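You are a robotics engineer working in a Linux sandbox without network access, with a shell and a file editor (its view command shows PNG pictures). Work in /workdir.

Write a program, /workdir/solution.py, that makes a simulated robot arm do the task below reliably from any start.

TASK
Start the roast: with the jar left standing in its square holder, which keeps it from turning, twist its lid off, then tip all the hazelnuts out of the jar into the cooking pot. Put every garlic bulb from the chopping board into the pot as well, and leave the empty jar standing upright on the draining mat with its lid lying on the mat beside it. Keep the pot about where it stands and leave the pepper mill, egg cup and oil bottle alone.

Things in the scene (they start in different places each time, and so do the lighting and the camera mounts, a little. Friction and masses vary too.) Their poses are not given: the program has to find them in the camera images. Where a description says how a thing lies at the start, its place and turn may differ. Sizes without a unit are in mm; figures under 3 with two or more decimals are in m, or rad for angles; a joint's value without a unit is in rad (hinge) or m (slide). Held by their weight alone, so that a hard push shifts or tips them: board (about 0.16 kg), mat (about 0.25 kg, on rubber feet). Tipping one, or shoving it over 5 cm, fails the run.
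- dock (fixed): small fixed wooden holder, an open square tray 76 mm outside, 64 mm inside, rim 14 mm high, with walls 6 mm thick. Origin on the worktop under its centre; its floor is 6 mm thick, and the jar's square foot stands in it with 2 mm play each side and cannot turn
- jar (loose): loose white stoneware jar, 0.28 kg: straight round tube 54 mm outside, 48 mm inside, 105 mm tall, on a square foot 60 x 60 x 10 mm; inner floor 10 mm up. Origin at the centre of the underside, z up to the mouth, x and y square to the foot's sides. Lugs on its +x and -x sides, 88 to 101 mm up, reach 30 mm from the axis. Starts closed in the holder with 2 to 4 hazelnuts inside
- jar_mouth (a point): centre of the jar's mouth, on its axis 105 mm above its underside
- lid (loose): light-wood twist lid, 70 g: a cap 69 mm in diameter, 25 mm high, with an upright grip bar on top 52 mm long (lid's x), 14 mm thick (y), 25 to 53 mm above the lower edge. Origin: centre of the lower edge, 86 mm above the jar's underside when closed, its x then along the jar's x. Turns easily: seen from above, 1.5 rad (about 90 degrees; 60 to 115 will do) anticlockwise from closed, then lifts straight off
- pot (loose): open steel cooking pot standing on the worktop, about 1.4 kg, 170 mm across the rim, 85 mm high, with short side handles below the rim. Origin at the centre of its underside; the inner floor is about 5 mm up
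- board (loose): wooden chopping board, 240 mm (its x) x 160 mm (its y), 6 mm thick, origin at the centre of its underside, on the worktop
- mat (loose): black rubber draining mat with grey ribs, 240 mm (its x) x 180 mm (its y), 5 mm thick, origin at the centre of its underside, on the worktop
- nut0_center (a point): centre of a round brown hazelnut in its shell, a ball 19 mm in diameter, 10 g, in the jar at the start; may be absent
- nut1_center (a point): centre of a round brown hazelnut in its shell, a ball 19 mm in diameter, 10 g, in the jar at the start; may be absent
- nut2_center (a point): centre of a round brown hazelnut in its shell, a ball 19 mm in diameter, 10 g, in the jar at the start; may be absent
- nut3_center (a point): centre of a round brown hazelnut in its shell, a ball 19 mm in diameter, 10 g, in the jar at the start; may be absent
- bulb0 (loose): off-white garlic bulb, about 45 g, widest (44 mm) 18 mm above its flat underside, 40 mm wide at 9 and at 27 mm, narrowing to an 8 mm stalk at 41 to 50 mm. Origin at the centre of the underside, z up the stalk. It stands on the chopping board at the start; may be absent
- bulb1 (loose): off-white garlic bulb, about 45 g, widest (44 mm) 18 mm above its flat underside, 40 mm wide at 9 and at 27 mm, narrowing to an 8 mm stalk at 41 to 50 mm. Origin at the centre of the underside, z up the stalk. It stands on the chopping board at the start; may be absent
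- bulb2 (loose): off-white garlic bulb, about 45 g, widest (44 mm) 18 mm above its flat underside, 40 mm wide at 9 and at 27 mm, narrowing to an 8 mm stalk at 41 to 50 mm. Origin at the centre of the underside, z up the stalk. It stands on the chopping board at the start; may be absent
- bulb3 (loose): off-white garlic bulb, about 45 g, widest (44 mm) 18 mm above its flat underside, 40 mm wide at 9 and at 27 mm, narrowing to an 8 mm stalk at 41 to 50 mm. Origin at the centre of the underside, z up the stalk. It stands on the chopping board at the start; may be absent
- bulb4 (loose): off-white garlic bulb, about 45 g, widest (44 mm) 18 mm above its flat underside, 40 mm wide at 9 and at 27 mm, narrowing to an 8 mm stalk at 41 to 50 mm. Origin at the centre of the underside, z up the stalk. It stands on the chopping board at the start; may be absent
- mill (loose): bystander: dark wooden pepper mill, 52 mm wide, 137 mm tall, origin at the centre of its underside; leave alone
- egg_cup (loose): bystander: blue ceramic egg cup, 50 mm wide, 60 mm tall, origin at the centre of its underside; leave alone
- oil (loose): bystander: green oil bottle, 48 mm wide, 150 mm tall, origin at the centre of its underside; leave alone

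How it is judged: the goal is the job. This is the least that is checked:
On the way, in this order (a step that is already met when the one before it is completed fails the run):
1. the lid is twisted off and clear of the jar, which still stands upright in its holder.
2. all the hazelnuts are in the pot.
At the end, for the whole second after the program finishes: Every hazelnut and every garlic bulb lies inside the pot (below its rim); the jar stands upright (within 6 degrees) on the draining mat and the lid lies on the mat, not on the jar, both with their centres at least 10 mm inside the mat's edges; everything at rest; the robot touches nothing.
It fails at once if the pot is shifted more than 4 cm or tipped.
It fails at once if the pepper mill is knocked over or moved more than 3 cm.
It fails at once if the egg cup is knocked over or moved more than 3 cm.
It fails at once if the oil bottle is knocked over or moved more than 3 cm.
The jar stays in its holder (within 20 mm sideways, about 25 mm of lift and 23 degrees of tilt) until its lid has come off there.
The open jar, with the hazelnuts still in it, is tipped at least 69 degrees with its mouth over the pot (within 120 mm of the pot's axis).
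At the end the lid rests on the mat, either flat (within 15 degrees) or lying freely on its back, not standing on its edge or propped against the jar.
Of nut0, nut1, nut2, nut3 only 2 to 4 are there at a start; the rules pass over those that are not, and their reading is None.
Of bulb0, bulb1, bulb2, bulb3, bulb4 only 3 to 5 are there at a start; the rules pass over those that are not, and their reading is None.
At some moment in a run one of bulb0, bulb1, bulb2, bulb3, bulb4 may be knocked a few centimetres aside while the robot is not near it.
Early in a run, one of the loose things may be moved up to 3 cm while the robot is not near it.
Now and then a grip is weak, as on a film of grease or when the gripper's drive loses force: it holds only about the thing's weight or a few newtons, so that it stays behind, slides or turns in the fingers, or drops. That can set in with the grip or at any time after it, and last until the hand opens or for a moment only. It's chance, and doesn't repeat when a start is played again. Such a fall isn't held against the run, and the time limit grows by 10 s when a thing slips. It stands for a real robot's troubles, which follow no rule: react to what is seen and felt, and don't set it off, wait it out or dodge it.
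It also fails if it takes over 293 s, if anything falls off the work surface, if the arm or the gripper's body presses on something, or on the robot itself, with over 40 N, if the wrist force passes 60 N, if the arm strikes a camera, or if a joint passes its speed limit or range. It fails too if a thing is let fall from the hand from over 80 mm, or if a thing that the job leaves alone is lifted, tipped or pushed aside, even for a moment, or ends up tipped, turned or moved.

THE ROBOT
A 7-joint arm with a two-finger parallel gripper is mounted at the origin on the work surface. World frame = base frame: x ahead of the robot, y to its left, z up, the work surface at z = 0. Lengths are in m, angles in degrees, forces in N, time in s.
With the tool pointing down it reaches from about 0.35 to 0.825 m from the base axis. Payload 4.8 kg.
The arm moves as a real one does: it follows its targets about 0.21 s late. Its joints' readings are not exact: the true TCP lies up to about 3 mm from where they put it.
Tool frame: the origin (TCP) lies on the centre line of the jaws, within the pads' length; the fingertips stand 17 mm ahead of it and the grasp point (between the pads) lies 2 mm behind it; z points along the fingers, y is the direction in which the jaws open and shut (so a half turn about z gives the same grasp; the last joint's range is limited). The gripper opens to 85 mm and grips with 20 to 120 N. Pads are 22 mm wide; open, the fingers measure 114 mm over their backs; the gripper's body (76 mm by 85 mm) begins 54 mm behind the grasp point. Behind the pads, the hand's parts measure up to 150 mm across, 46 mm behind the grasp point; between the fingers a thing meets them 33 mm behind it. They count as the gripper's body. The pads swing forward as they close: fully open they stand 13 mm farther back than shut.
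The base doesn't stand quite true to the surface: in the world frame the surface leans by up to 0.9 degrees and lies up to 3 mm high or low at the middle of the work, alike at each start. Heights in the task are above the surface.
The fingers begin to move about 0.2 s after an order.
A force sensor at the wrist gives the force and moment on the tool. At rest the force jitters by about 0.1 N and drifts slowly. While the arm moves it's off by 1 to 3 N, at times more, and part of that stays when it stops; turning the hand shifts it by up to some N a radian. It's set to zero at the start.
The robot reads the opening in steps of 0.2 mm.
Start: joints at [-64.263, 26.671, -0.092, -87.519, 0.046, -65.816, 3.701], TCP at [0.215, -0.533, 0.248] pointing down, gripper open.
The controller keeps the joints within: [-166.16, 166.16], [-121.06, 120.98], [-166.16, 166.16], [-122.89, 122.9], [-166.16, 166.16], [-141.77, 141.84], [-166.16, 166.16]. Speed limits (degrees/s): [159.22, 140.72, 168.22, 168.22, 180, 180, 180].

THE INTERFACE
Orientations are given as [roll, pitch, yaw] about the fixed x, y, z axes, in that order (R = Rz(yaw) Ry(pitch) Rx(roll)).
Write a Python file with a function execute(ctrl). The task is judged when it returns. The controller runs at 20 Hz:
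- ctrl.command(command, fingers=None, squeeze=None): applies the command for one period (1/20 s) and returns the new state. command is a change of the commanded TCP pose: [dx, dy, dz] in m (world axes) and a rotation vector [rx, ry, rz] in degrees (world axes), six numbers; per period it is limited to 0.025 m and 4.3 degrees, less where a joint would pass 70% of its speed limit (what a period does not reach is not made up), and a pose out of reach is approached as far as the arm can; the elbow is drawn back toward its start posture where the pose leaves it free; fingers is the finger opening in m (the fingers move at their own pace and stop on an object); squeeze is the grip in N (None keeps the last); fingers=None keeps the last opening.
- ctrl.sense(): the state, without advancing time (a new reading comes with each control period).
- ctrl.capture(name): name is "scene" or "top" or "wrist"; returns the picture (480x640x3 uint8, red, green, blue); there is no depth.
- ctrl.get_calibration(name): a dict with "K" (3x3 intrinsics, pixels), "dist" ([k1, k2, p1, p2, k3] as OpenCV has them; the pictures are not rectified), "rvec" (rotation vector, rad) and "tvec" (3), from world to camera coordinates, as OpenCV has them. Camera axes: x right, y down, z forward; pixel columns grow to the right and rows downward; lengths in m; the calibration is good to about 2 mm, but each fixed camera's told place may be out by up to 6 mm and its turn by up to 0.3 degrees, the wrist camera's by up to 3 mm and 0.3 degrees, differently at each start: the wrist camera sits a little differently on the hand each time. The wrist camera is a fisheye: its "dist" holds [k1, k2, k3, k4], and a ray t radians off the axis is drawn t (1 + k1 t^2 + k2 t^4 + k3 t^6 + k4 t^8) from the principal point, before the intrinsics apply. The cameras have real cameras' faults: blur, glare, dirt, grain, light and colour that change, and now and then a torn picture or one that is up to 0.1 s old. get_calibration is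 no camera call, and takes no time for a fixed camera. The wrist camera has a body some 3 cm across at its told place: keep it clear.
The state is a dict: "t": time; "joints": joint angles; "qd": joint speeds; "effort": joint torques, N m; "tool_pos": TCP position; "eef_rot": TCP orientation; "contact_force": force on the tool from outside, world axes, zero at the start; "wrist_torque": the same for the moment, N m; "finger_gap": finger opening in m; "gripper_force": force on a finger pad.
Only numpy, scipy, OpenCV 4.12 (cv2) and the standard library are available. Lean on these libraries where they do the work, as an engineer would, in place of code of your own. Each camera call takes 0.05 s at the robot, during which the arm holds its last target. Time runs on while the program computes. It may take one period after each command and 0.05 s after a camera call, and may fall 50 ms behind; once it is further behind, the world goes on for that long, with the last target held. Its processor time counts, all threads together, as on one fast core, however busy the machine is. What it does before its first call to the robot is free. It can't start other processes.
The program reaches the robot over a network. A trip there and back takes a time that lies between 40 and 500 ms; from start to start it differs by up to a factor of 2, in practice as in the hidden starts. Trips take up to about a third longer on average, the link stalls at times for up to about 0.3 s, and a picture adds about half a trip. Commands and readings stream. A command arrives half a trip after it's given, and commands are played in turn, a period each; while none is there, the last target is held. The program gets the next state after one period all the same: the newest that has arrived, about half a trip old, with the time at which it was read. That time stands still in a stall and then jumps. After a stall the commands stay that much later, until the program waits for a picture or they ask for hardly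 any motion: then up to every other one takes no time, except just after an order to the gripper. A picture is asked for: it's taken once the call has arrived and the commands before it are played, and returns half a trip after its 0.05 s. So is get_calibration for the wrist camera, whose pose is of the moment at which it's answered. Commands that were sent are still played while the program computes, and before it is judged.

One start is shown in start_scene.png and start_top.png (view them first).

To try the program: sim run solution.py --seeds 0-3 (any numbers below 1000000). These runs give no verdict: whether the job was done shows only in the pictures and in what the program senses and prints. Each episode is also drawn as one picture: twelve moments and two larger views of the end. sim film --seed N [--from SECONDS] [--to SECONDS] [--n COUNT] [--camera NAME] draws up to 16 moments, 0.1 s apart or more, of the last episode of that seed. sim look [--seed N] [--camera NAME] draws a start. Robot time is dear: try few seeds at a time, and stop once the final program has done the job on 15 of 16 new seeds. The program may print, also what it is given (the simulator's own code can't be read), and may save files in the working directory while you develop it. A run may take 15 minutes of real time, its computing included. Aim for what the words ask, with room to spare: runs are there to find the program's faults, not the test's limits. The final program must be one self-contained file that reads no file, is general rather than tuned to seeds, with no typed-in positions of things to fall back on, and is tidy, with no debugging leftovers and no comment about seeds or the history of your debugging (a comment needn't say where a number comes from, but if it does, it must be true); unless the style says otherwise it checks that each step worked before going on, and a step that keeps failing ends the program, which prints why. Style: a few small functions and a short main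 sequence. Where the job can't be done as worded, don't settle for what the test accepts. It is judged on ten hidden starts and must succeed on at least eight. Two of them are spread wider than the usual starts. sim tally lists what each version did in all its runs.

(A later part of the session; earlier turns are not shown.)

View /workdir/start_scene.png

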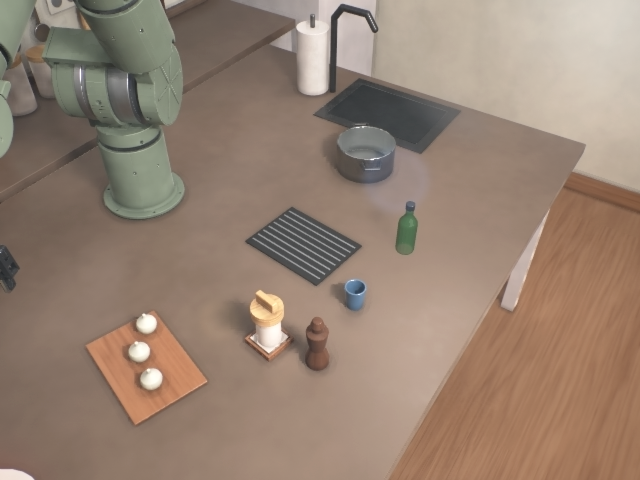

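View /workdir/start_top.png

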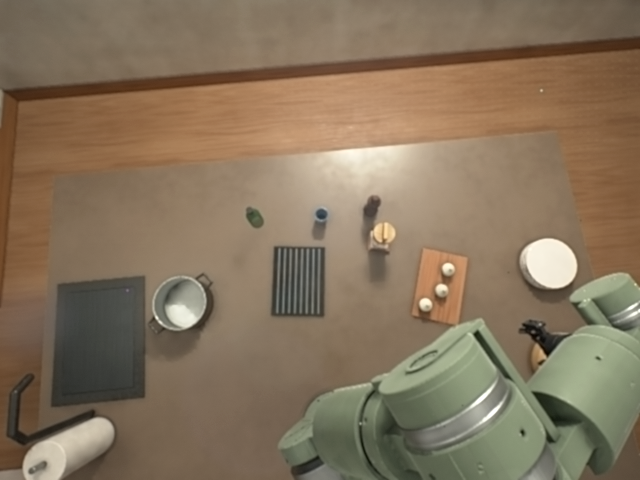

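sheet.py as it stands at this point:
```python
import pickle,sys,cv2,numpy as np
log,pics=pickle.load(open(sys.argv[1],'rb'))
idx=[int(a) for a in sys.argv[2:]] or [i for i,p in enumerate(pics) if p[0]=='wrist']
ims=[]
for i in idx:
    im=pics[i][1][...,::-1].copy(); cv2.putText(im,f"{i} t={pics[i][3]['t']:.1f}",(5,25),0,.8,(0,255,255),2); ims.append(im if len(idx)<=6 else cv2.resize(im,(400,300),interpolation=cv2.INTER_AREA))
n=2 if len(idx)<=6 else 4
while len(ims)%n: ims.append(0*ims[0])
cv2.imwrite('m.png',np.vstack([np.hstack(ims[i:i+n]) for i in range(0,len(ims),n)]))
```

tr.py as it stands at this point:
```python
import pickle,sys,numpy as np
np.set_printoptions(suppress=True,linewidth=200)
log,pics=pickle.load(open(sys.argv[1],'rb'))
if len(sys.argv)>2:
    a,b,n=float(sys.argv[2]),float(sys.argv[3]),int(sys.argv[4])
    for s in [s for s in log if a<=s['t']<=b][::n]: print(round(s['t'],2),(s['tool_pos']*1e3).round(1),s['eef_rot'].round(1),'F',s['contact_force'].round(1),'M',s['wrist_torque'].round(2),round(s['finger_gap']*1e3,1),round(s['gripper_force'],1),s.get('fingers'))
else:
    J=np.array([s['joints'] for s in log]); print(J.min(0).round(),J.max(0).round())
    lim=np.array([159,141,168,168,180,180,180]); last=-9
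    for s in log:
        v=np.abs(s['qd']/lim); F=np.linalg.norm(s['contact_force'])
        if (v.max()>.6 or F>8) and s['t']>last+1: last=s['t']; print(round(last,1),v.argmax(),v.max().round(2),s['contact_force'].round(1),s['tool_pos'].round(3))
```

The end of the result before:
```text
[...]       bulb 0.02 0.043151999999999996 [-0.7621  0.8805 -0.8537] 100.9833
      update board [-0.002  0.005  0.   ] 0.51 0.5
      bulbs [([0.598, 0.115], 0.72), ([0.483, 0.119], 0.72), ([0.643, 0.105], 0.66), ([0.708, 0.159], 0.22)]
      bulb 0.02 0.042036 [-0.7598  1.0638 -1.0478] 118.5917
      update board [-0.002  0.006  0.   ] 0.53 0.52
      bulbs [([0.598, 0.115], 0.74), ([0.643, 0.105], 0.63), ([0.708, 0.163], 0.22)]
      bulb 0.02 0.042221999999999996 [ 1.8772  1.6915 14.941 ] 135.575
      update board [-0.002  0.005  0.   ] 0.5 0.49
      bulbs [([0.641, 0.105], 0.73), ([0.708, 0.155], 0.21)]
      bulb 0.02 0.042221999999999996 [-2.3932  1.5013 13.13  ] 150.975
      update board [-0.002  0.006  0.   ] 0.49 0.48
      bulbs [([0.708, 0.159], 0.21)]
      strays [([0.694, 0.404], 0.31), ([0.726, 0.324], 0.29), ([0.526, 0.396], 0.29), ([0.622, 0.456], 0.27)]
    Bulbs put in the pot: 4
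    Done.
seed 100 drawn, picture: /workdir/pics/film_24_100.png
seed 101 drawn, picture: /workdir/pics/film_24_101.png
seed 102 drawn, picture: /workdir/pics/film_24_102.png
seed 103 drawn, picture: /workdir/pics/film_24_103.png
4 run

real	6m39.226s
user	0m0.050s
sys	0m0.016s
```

```bash
cd /workdir; cat > ends.py <<'E'
import sys,cv2,numpy as np
ims=[cv2.imread(f)[675:] for f in sys.argv[1:]]
cv2.imwrite('e.png',np.vstack(ims))
E
python3 ends.py pics/film_24_10*.png; python3 sheet.py d/r1799221511959.pkl; python3 tr.py d/r1799221512001.pkl 14 36 6;  python3 tr.py d/r1799221511988.pkl; python3 tr.py d/r1799221511988.pkl 113.8 115.6 1
```

View /workdir/e.png

View /workdir/m.png

```text
14.02 [432.1 378.1 210.6] [-180.     0.   131.2] F [-0.5  2.2  0.1] M [0.01 0.01 0.02] 85.4 0.0 None
14.32 [432.3 378.3 210.7] [180.    0.  131.2] F [-0.8  1.9  0.2] M [0.02 0.01 0.01] 85.4 0.0 None
14.62 [432.4 378.4 210.6] [179.9  -0.  131.2] F [-0.7  1.8  0.1] M [0.02 0.01 0.01] 85.4 0.0 None
15.18 [432.5 378.6 210.8] [179.9  -0.  131.2] F [-1.1  1.8 -0. ] M [0.01 0.01 0.02] 85.4 0.0 None
15.48 [432.1 377.7 209.6] [180.   -0.  125.8] F [-0.7  2.6 -0.7] M [0.02 0.01 0.02] 46.7 0.0 None
15.78 [430.5 375.6 204.7] [-179.7    0.2  109.5] F [-0.3  1.3 -1.2] M [ 0.03 -0.    0.02] 45.0 0.0 None
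16.08 [430.3 375.1 199.4] [-179.7    0.3   90.4] F [ 0.3  1.3 -0.5] M [ 0.02 -0.    0.02] 45.0 0.0 None
16.38 [430.1 374.5 194.2] [-179.8    0.3   71.2] F [0.  2.  0.1] M [ 0.02 -0.01  0.01] 45.0 0.0 None
16.68 [430.  373.9 189. ] [-179.9    0.4   51.9] F [0.1 1.1 0.1] M [ 0.02 -0.    0.01] 45.0 0.0 None
16.98 [429.8 373.2 183.9] [180.    0.4  32.6] F [0.2 1.5 0.8] M [ 0.02 -0.    0.01] 45.0 0.0 None
17.28 [429.7 372.6 178.6] [179.8   0.3  13.3] F [ 1.8  1.3 -1. ] M [ 0.02 -0.02  0.  ] 45.0 0.0 None
17.58 [429.5 372.  173.4] [179.8   0.3  -6. ] F [0.6 0.1 0.6] M [ 0.01 -0.01 -0.  ] 45.0 0.0 None
17.88 [429.4 371.3 168.5] [179.6   0.2 -21.6] F [-0.   0.5  0.2] M [ 0.  0. -0.] 45.0 0.0 None
18.18 [429.9 375.9 166.7] [180.    0.2 -25.9] F [ 0.3  0.8 -0. ] M [ 0.02  0.01 -0.01] 45.0 0.0 None
18.48 [431.4 373.2 168.8] [-179.9    0.   -26.3] F [ 0.5  0.1 -0.4] M [-0.01 -0.   -0.  ] 45.0 0.0 None
18.78 [431.2 372.6 168.2] [-180.     0.   -26.3] F [0.3 0.4 0.1] M [-0.   -0.   -0.01] 45.0 0.0 None
19.08 [431.1 372.3 168. ] [180.    0.  -26.3] F [0.3 0.4 0.2] M [ 0.01 -0.01  0.  ] 45.0 0.0 None
19.38 [431.1 372.4 168.1] [-180.     0.   -26.3] F [ 0.8  0.3 -0.2] M [ 0.01 -0.01 -0.  ] 45.0 0.0 None
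19.68 [431.1 372.4 168. ] [180.    0.  -26.3] F [0.4 0.7 0.2] M [ 0.01 -0.01 -0.  ] 45.0 0.0 None
19.98 [431.2 372.9 167.2] [-180.    -0.   -26.3] F [0.7 0.6 0.9] M [-0. -0.  0.] 45.0 0.0 None
20.28 [432.1 374.1 159.6] [-179.5   -0.1  -26.3] F [0.7 1.  0.8] M [ 0. -0. -0.] 45.0 0.0 None
20.58 [430.4 372.1 136.2] [179.8   0.  -26.3] F [ 0.6  0.6 -0. ] M [-0.  0.  0.] 45.0 0.0 None
20.88 [430.6 372.2 130.7] [179.8   0.  -26.3] F [0.5 0.5 0.2] M [ 0.01 -0.01 -0.  ] 45.0 0.0 None
21.18 [430.8 372.5 131.4] [179.9   0.  -26.3] F [ 0.3  0.4 -0.1] M [ 0.   -0.01 -0.  ] 45.0 0.0 None
21.48 [431.1 372.9 132.7] [-180.    -0.   -26.3] F [ 0.7  0.7 -0.2] M [-0.    0.    0.01] 45.0 0.0 None
21.78 [431.  372.7 132.3] [180.    0.  -26.3] F [0.6 0.6 0.2] M [-0.    0.    0.01] 45.0 0.0 None
22.08 [431.  372.8 132.5] [-180.    -0.   -26.3] F [0.4 0.5 0.1] M [ 0.01 -0.01 -0.  ] 45.0 0.0 None
22.38 [431.  372.8 132.4] [-180.     0.   -26.3] F [0.7 0.5 0.1] M [-0.   -0.01 -0.  ] 45.0 0.0 0
22.68 [431.  372.8 132.5] [-180.    -0.   -26.3] F [ 0.8  0.5 -0. ] M [ 0.01 -0.01 -0.01] 34.2 0.0 None
22.98 [431.  372.8 132.6] [-180.    -0.   -26.3] F [1.5 0.9 1.8] M [ 0.16 -0.12  0.  ] 13.6 27.5 None
23.28 [431.  372.8 132.3] [-180.    -0.   -26.3] F [0.6 0.8 0.2] M [ 0.06 -0.04 -0.01] 13.9 1.5 None
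23.58 [431.  372.8 132.3] [180.   -0.  -24.3] F [0.8 0.7 0.5] M [-0.01 -0.02 -0.  ] 13.9 1.3 None
23.88 [431.1 372.9 132.7] [-180.   -0.  -18.] F [ 0.8  1.1 -0.2] M [ 0.02 -0.   -0.  ] 13.9 1.5 None
24.18 [431.1 372.9 132.8] [-180.    -0.   -10.7] F [0.8 0.2 0.3] M [ 0.01 -0.03 -0.01] 13.9 1.5 None
24.48 [431.1 372.9 132.9] [-180.    -0.    -3.3] F [0.2 0.3 0.1] M [ 0.04  0.01 -0.01] 13.9 1.5 None
24.78 [431.1 372.9 133. ] [-180.    -0.     3.6] F [1.2 0.9 0. ] M [ 0.03 -0.   -0.  ] 13.9 1.5 None
25.08 [431.1 372.9 133.1] [-180.    -0.    10.9] F [1.2 1.4 0.1] M [ 0.02 -0.    0.  ] 13.9 1.5 None
25.38 [431.1 372.8 133.2] [-180.    -0.    18.3] F [ 0.5  1.4 -0.6] M [0.01 0.   0.  ] 13.9 1.5 None
25.68 [431.1 372.9 133.3] [-180.    -0.    25.7] F [0.1 2.  0.1] M [ 0.03 -0.02  0.01] 13.9 1.5 None
25.98 [431.1 372.9 133.3] [-180.    -0.    33.1] F [ 1.   1.9 -0.1] M [ 0.02  0.02 -0.01] 13.9 1.5 None
26.28 [431.1 372.9 133.4] [-180.    -0.    40.5] F [ 0.1  1.3 -0.5] M [0.01 0.   0.01] 13.9 1.5 None
26.58 [431.1 372.8 133.5] [-180.    -0.    47.9] F [ 1.4  1.3 -0.5] M [-0.   -0.01  0.01] 13.9 1.5 None
26.88 [431.1 372.8 133.6] [-180.    -0.    55.2] F [1.1 1.9 0.1] M [-0.01 -0.01  0.  ] 13.9 1.5 None
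27.18 [431.1 372.7 133.7] [-180.    -0.    59.5] F [ 0.   2.7 -0.2] M [0.06 0.02 0.01] 13.9 1.5 None
27.48 [430.3 369.7 134.1] [179.9   0.1  60. ] F [ 0.4  1.8 -0.3] M [-0.01  0.    0.01] 13.9 1.5 None
27.78 [431.2 372.9 133.4] [180.   -0.1  60. ] F [0.7 1.8 0.5] M [-0.01 -0.05  0.01] 13.9 1.6 None
28.08 [431.5 373.3 133.4] [180.   -0.1  60. ] F [0.5 1.5 0.5] M [0.   0.01 0.01] 13.9 1.5 None
28.38 [431.3 373.  133.6] [180.   -0.1  60. ] F [0.6 1.8 0.2] M [ 0.01 -0.06  0.02] 13.9 1.6 None
28.68 [431.  372.8 133.4] [-180.   -0.   60.] F [0.5 1.8 0.3] M [ 0.   -0.04  0.02] 13.9 1.5 None
28.98 [431.  372.8 133.5] [-180.   -0.   60.] F [0.7 1.6 0.1] M [ 0.01 -0.05  0.01] 13.9 1.5 None
29.28 [430.9 372.7 134.3] [-180.    0.   60.] F [ 0.9  1.4 -0.1] M [ 0.   -0.04  0.01] 13.9 1.5 None
29.58 [430.5 372.4 136.4] [-179.9    0.2   60. ] F [ 0.4  1.9 -0.2] M [ 0.   -0.04  0.01] 13.9 1.4 None
29.88 [430.6 372.4 137.7] [-179.9    0.2   60. ] F [ 0.6  1.8 -0.2] M [ 0.01 -0.01  0.01] 13.9 1.3 None
30.18 [431.  372.9 139.5] [-180.   -0.   60.] F [ 0.3  2.1 -0. ] M [0.02 0.01 0.01] 13.9 1.5 None
30.48 [431.3 373.  140.4] [180.   -0.1  60. ] F [ 0.3  1.9 -0.3] M [0.02 0.01 0.01] 13.9 1.5 None
30.78 [431.5 373.2 141.2] [180.   -0.2  60. ] F [ 0.5  2.  -0.1] M [0.02 0.02 0.01] 13.9 1.5 None
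31.08 [431.2 372.9 142.1] [180.   -0.1  60. ] F [ 0.6  1.9 -0.4] M [ 0.02 -0.04  0.02] 13.9 1.5 None
31.38 [430.  371.8 146.1] [-179.9    0.4   60. ] F [ 1.2  1.7 -0.2] M [-0.   -0.04  0.01] 13.9 1.6 None
31.68 [431.1 372.9 163.4] [-180.   -0.   60.] F [ 0.3  1.  -0. ] M [0.02 0.   0.01] 6.3 0.0 None
31.98 [431.3 373.1 178.8] [180.   -0.1  60. ] F [0.6 0.9 0.1] M [ 0.02 -0.01  0.02] 0.0 0.0 None
32.28 [431.  372.8 183.1] [-180.   -0.   60.] F [0.5 1.8 0.2] M [ 0.02 -0.01  0.01] 0.0 0.0 0.042
32.58 [431.1 372.8 183.7] [-180.   -0.   60.] F [0.6 1.9 0.1] M [ 0.01 -0.    0.01] 7.1 0.0 None
32.88 [431.1 372.9 184.1] [180.   -0.1  60. ] F [ 0.4  1.6 -0.2] M [ 0.02 -0.01  0.01] 42.0 0.0 None
33.18 [430.4 372.2 185.3] [-179.9    0.2   60. ] F [ 0.4  2.  -0.2] M [ 0.02 -0.01  0.01] 42.0 0.0 None
33.48 [431.2 373.  216.5] [-180.    0.   60.] F [ 0.9  1.9 -0.1] M [0.02 0.   0.01] 42.0 0.0 None
33.78 [431.5 373.3 235.3] [179.9  -0.3  60. ] F [0.6 2.  0.1] M [0.02 0.   0.02] 42.0 0.0 None
34.08 [431.2 372.7 233.8] [-180.    -0.1   53.6] F [ 0.6  1.  -0. ] M [ 0.02 -0.01  0.01] 42.0 0.0 None
34.38 [429.9 371.6 229.6] [-180.     0.2   36.8] F [ 0.8  2.4 -0.1] M [ 0.01 -0.    0.  ] 42.0 0.0 None
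34.68 [429.  371.1 225.4] [179.9   0.4  17.7] F [0.1 1.8 0.6] M [ 0.02 -0.02  0.  ] 42.0 0.0 None
34.98 [428.9 371.1 221.3] [179.8   0.3  -1.6] F [0.4 1.1 0. ] M [ 0.01 -0.01  0.  ] 42.0 0.0 None
35.28 [428.9 371.2 217.1] [179.7   0.2 -20.8] F [0.6 0.8 0.7] M [ 0.   -0.01 -0.  ] 42.0 0.0 None
35.58 [428.9 371.2 213. ] [179.6   0.1 -39.2] F [ 0.5 -0.1  0.2] M [ 0.   -0.01 -0.01] 42.0 0.0 None
35.88 [429.5 371.9 210.9] [179.7   0.  -48. ] F [ 0.3 -0.5  0.3] M [-0.03 -0.02 -0.  ] 42.0 0.0 None
[ -73.    8.  -24. -121.  -10.  -86. -139.] [ 39.  65.  32. -55.  50. -28. 108.]
53.1 4 0.02 [ 4.7 -6.6  6.1] [0.525 0.241 0.066]
54.2 2 0.0 [-5.  -3.9 22.3] [0.525 0.242 0.066]
66.7 5 0.03 [-47.5 -24.3  41.2] [0.527 0.24  0.066]
67.7 0 0.0 [-33.3 -17.3  22.2] [0.527 0.24  0.066]
68.8 3 0.0 [-28.3  -7.3  -8.7] [0.527 0.241 0.068]
94.0 1 0.0 [-2.7 -1.1 11.1] [ 0.564 -0.449  0.063]
111.8 1 0.0 [-2.3  0.7 16. ] [ 0.484 -0.246  0.024]
112.9 4 0.0 [-1.4  3.3 35.2] [ 0.484 -0.246  0.024]
113.9 2 0.0 [-2.5  2.1 26.7] [ 0.484 -0.246  0.024]
115.0 6 0.0 [ 1.3  1.6 34. ] [ 0.484 -0.246  0.024]
128.5 1 0.0 [-2.6  0.7 15.9] [ 0.38  -0.227  0.022]
129.5 6 0.0 [-2.7  0.4 17.5] [ 0.38  -0.227  0.022]
130.6 2 0.0 [-2.9  0.3 17.5] [ 0.38  -0.227  0.022]
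131.6 3 0.0 [-2.5  0.3 17.8] [ 0.38  -0.227  0.022]
145.8 1 0.0 [-2.   1.8 15.2] [ 0.561 -0.223  0.025]
146.8 3 0.0 [-3.3  3.4 35.2] [ 0.561 -0.224  0.025]
147.9 2 0.0 [ 1.   1.4 34.4] [ 0.561 -0.224  0.024]
148.9 2 0.0 [ 1.9  0.7 33.2] [ 0.561 -0.224  0.024]
113.83 [ 483.8 -246.5   23.6] [179.8   0.1 -26.7] F [-0.4  2.4 34.8] M [ 0.64 -0.07 -0.07] 42.2 19.1 None
113.88 [ 483.8 -246.5   23.7] [179.8   0.1 -26.7] F [-1.4  2.4 30.5] M [ 0.63  0.12 -0.07] 42.2 18.8 None
113.92 [ 483.9 -246.5   23.7] [179.8   0.1 -26.7] F [-2.5  2.1 26.7] M [ 0.6   0.31 -0.06] 42.2 18.6 None
113.97 [ 483.9 -246.5   23.7] [179.8   0.1 -26.7] F [-3.3  2.5 26. ] M [ 0.64  0.41 -0.06] 42.2 18.6 None
114.03 [ 483.9 -246.5   23.7] [179.8   0.1 -26.7] F [-3.3  2.8 26.3] M [ 0.71  0.48 -0.06] 42.2 18.6 None
114.08 [ 483.9 -246.5   23.7] [179.8   0.1 -26.7] F [-4.1  3.3 27.2] M [ 0.76  0.53 -0.07] 42.2 18.7 None
114.12 [ 483.9 -246.5   23.7] [179.8   0.1 -26.7] F [-4.   3.6 27.9] M [ 0.8   0.6  -0.06] 42.2 18.7 None
114.17 [ 483.9 -246.5   23.7] [179.8   0.1 -26.7] F [-3.3  3.6 29.5] M [ 0.79  0.47 -0.06] 42.2 18.8 None
114.22 [ 483.8 -246.4   23.6] [179.8   0.1 -26.7] F [ 0.9  2.3 33.2] M [ 0.55 -0.33 -0.06] 42.2 19.0 None
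114.28 [ 483.8 -246.5   23.6] [179.8   0.1 -26.7] F [ 0.8  1.7 34.4] M [ 0.52 -0.33 -0.07] 42.2 19.0 None
114.33 [ 483.8 -246.4   23.6] [179.8   0.1 -26.7] F [ 0.6  2.1 34.6] M [ 0.54 -0.25 -0.07] 42.2 19.1 None
114.38 [ 483.8 -246.4   23.6] [179.8   0.1 -26.7] F [ 0.3  2.1 34.3] M [ 0.56 -0.17 -0.06] 42.2 19.0 None
114.42 [ 483.8 -246.4   23.7] [179.8   0.1 -26.7] F [-0.9  1.9 29.6] M [ 0.54  0.01 -0.07] 42.2 18.8 None
114.47 [ 483.9 -246.5   23.7] [179.8   0.1 -26.7] F [-1.6  1.8 25.9] M [ 0.51  0.17 -0.06] 42.2 18.6 None
114.53 [ 483.9 -246.5   23.7] [179.8   0.1 -26.7] F [-2.3  2.1 25. ] M [ 0.55  0.27 -0.06] 42.2 18.6 None
114.58 [ 483.9 -246.5   23.7] [179.8   0.1 -26.7] F [-2.7  2.4 25.9] M [ 0.6   0.32 -0.06] 42.2 18.6 None
114.62 [ 483.9 -246.5   23.7] [179.8   0.1 -26.7] F [-2.9  2.6 26.3] M [ 0.64  0.37 -0.06] 42.2 18.6 None
114.67 [ 483.9 -246.5   23.7] [179.8   0.1 -26.7] F [-3.   2.9 27. ] M [ 0.68  0.42 -0.06] 42.2 18.6 None
114.72 [ 483.9 -246.5   23.7] [179.8   0.1 -26.7] F [-3.6  3.2 27.4] M [ 0.72  0.47 -0.06] 42.2 18.7 None
114.78 [ 483.9 -246.5   23.7] [179.8   0.1 -26.7] F [-3.7  3.1 27.7] M [ 0.75  0.52 -0.06] 42.2 18.7 None
114.83 [ 483.9 -246.5   23.7] [179.8   0.1 -26.7] F [-1.3  2.6 30.2] M [ 0.63  0.09 -0.06] 42.2 18.8 None
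114.88 [ 483.7 -246.5   23.6] [179.8   0.1 -26.7] F [ 1.9  1.4 33.1] M [ 0.45 -0.5  -0.06] 42.2 19.0 None
114.92 [ 483.8 -246.4   23.6] [179.8   0.1 -26.7] F [ 1.4  1.3 33.4] M [ 0.43 -0.41 -0.06] 42.2 19.0 None
114.97 [ 483.8 -246.4   23.6] [179.8   0.1 -26.7] F [ 1.3  1.6 34. ] M [ 0.47 -0.36 -0.07] 42.2 19.0 None
115.03 [ 483.8 -246.4   23.6] [179.8   0.1 -26.7] F [ 1.1  1.7 34.2] M [ 0.5  -0.32 -0.06] 42.2 19.0 None
115.08 [ 483.8 -246.4   23.7] [179.8   0.1 -26.7] F [ 0.   1.7 30.2] M [ 0.47 -0.17 -0.06] 42.2 18.8 None
115.12 [ 483.8 -246.5   23.7] [179.8   0.1 -26.7] F [-0.9  1.4 26.2] M [ 0.42  0.01 -0.05] 42.2 18.6 None
115.17 [ 483.9 -246.5   23.8] [179.8   0.1 -26.7] F [-1.4  1.4 23.5] M [ 0.43  0.12 -0.05] 42.2 18.5 None
115.22 [ 483.9 -246.5   23.8] [179.8   0.1 -26.7] F [-2.1  1.7 19.2] M [ 0.44  0.25 -0.06] 42.2 18.2 None
115.28 [ 483.9 -246.5   24. ] [179.8   0.1 -26.7] F [-1.9  0.3  6.3] M [ 0.19  0.16 -0.05] 42.2 19.4 None
115.33 [ 483.8 -246.4   24.7] [179.8   0.1 -26.8] F [ 0.2 -1.3 -0.8] M [-0.03 -0.08 -0.04] 42.0 20.3 None
115.38 [ 482.6 -245.8   26.5] [179.8   0.3 -26.8] F [-1.1  0.2 -1.2] M [-0.   -0.03 -0.05] 42.0 20.4 None
115.42 [ 481.1 -245.    29.8] [179.8   0.5 -26.8] F [-1.7  0.4 -1.2] M [ 0.01 -0.01 -0.05] 42.0 20.4 None
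115.47 [ 480.2 -244.5   34.8] [179.8   0.6 -26.8] F [-1.6 -0.4 -0.6] M [ 0.02 -0.01 -0.06] 42.0 20.4 None
115.53 [ 479.8 -244.1   41.3] [179.9   0.6 -26.8] F [-1.9  1.2 -1.1] M [ 0.01 -0.02 -0.05] 42.0 20.4 None
115.58 [ 479.8 -243.9   48.6] [179.9   0.6 -26.8] F [-2.2  0.6 -1.7] M [ 0.01 -0.02 -0.06] 42.0 20.4 None
```

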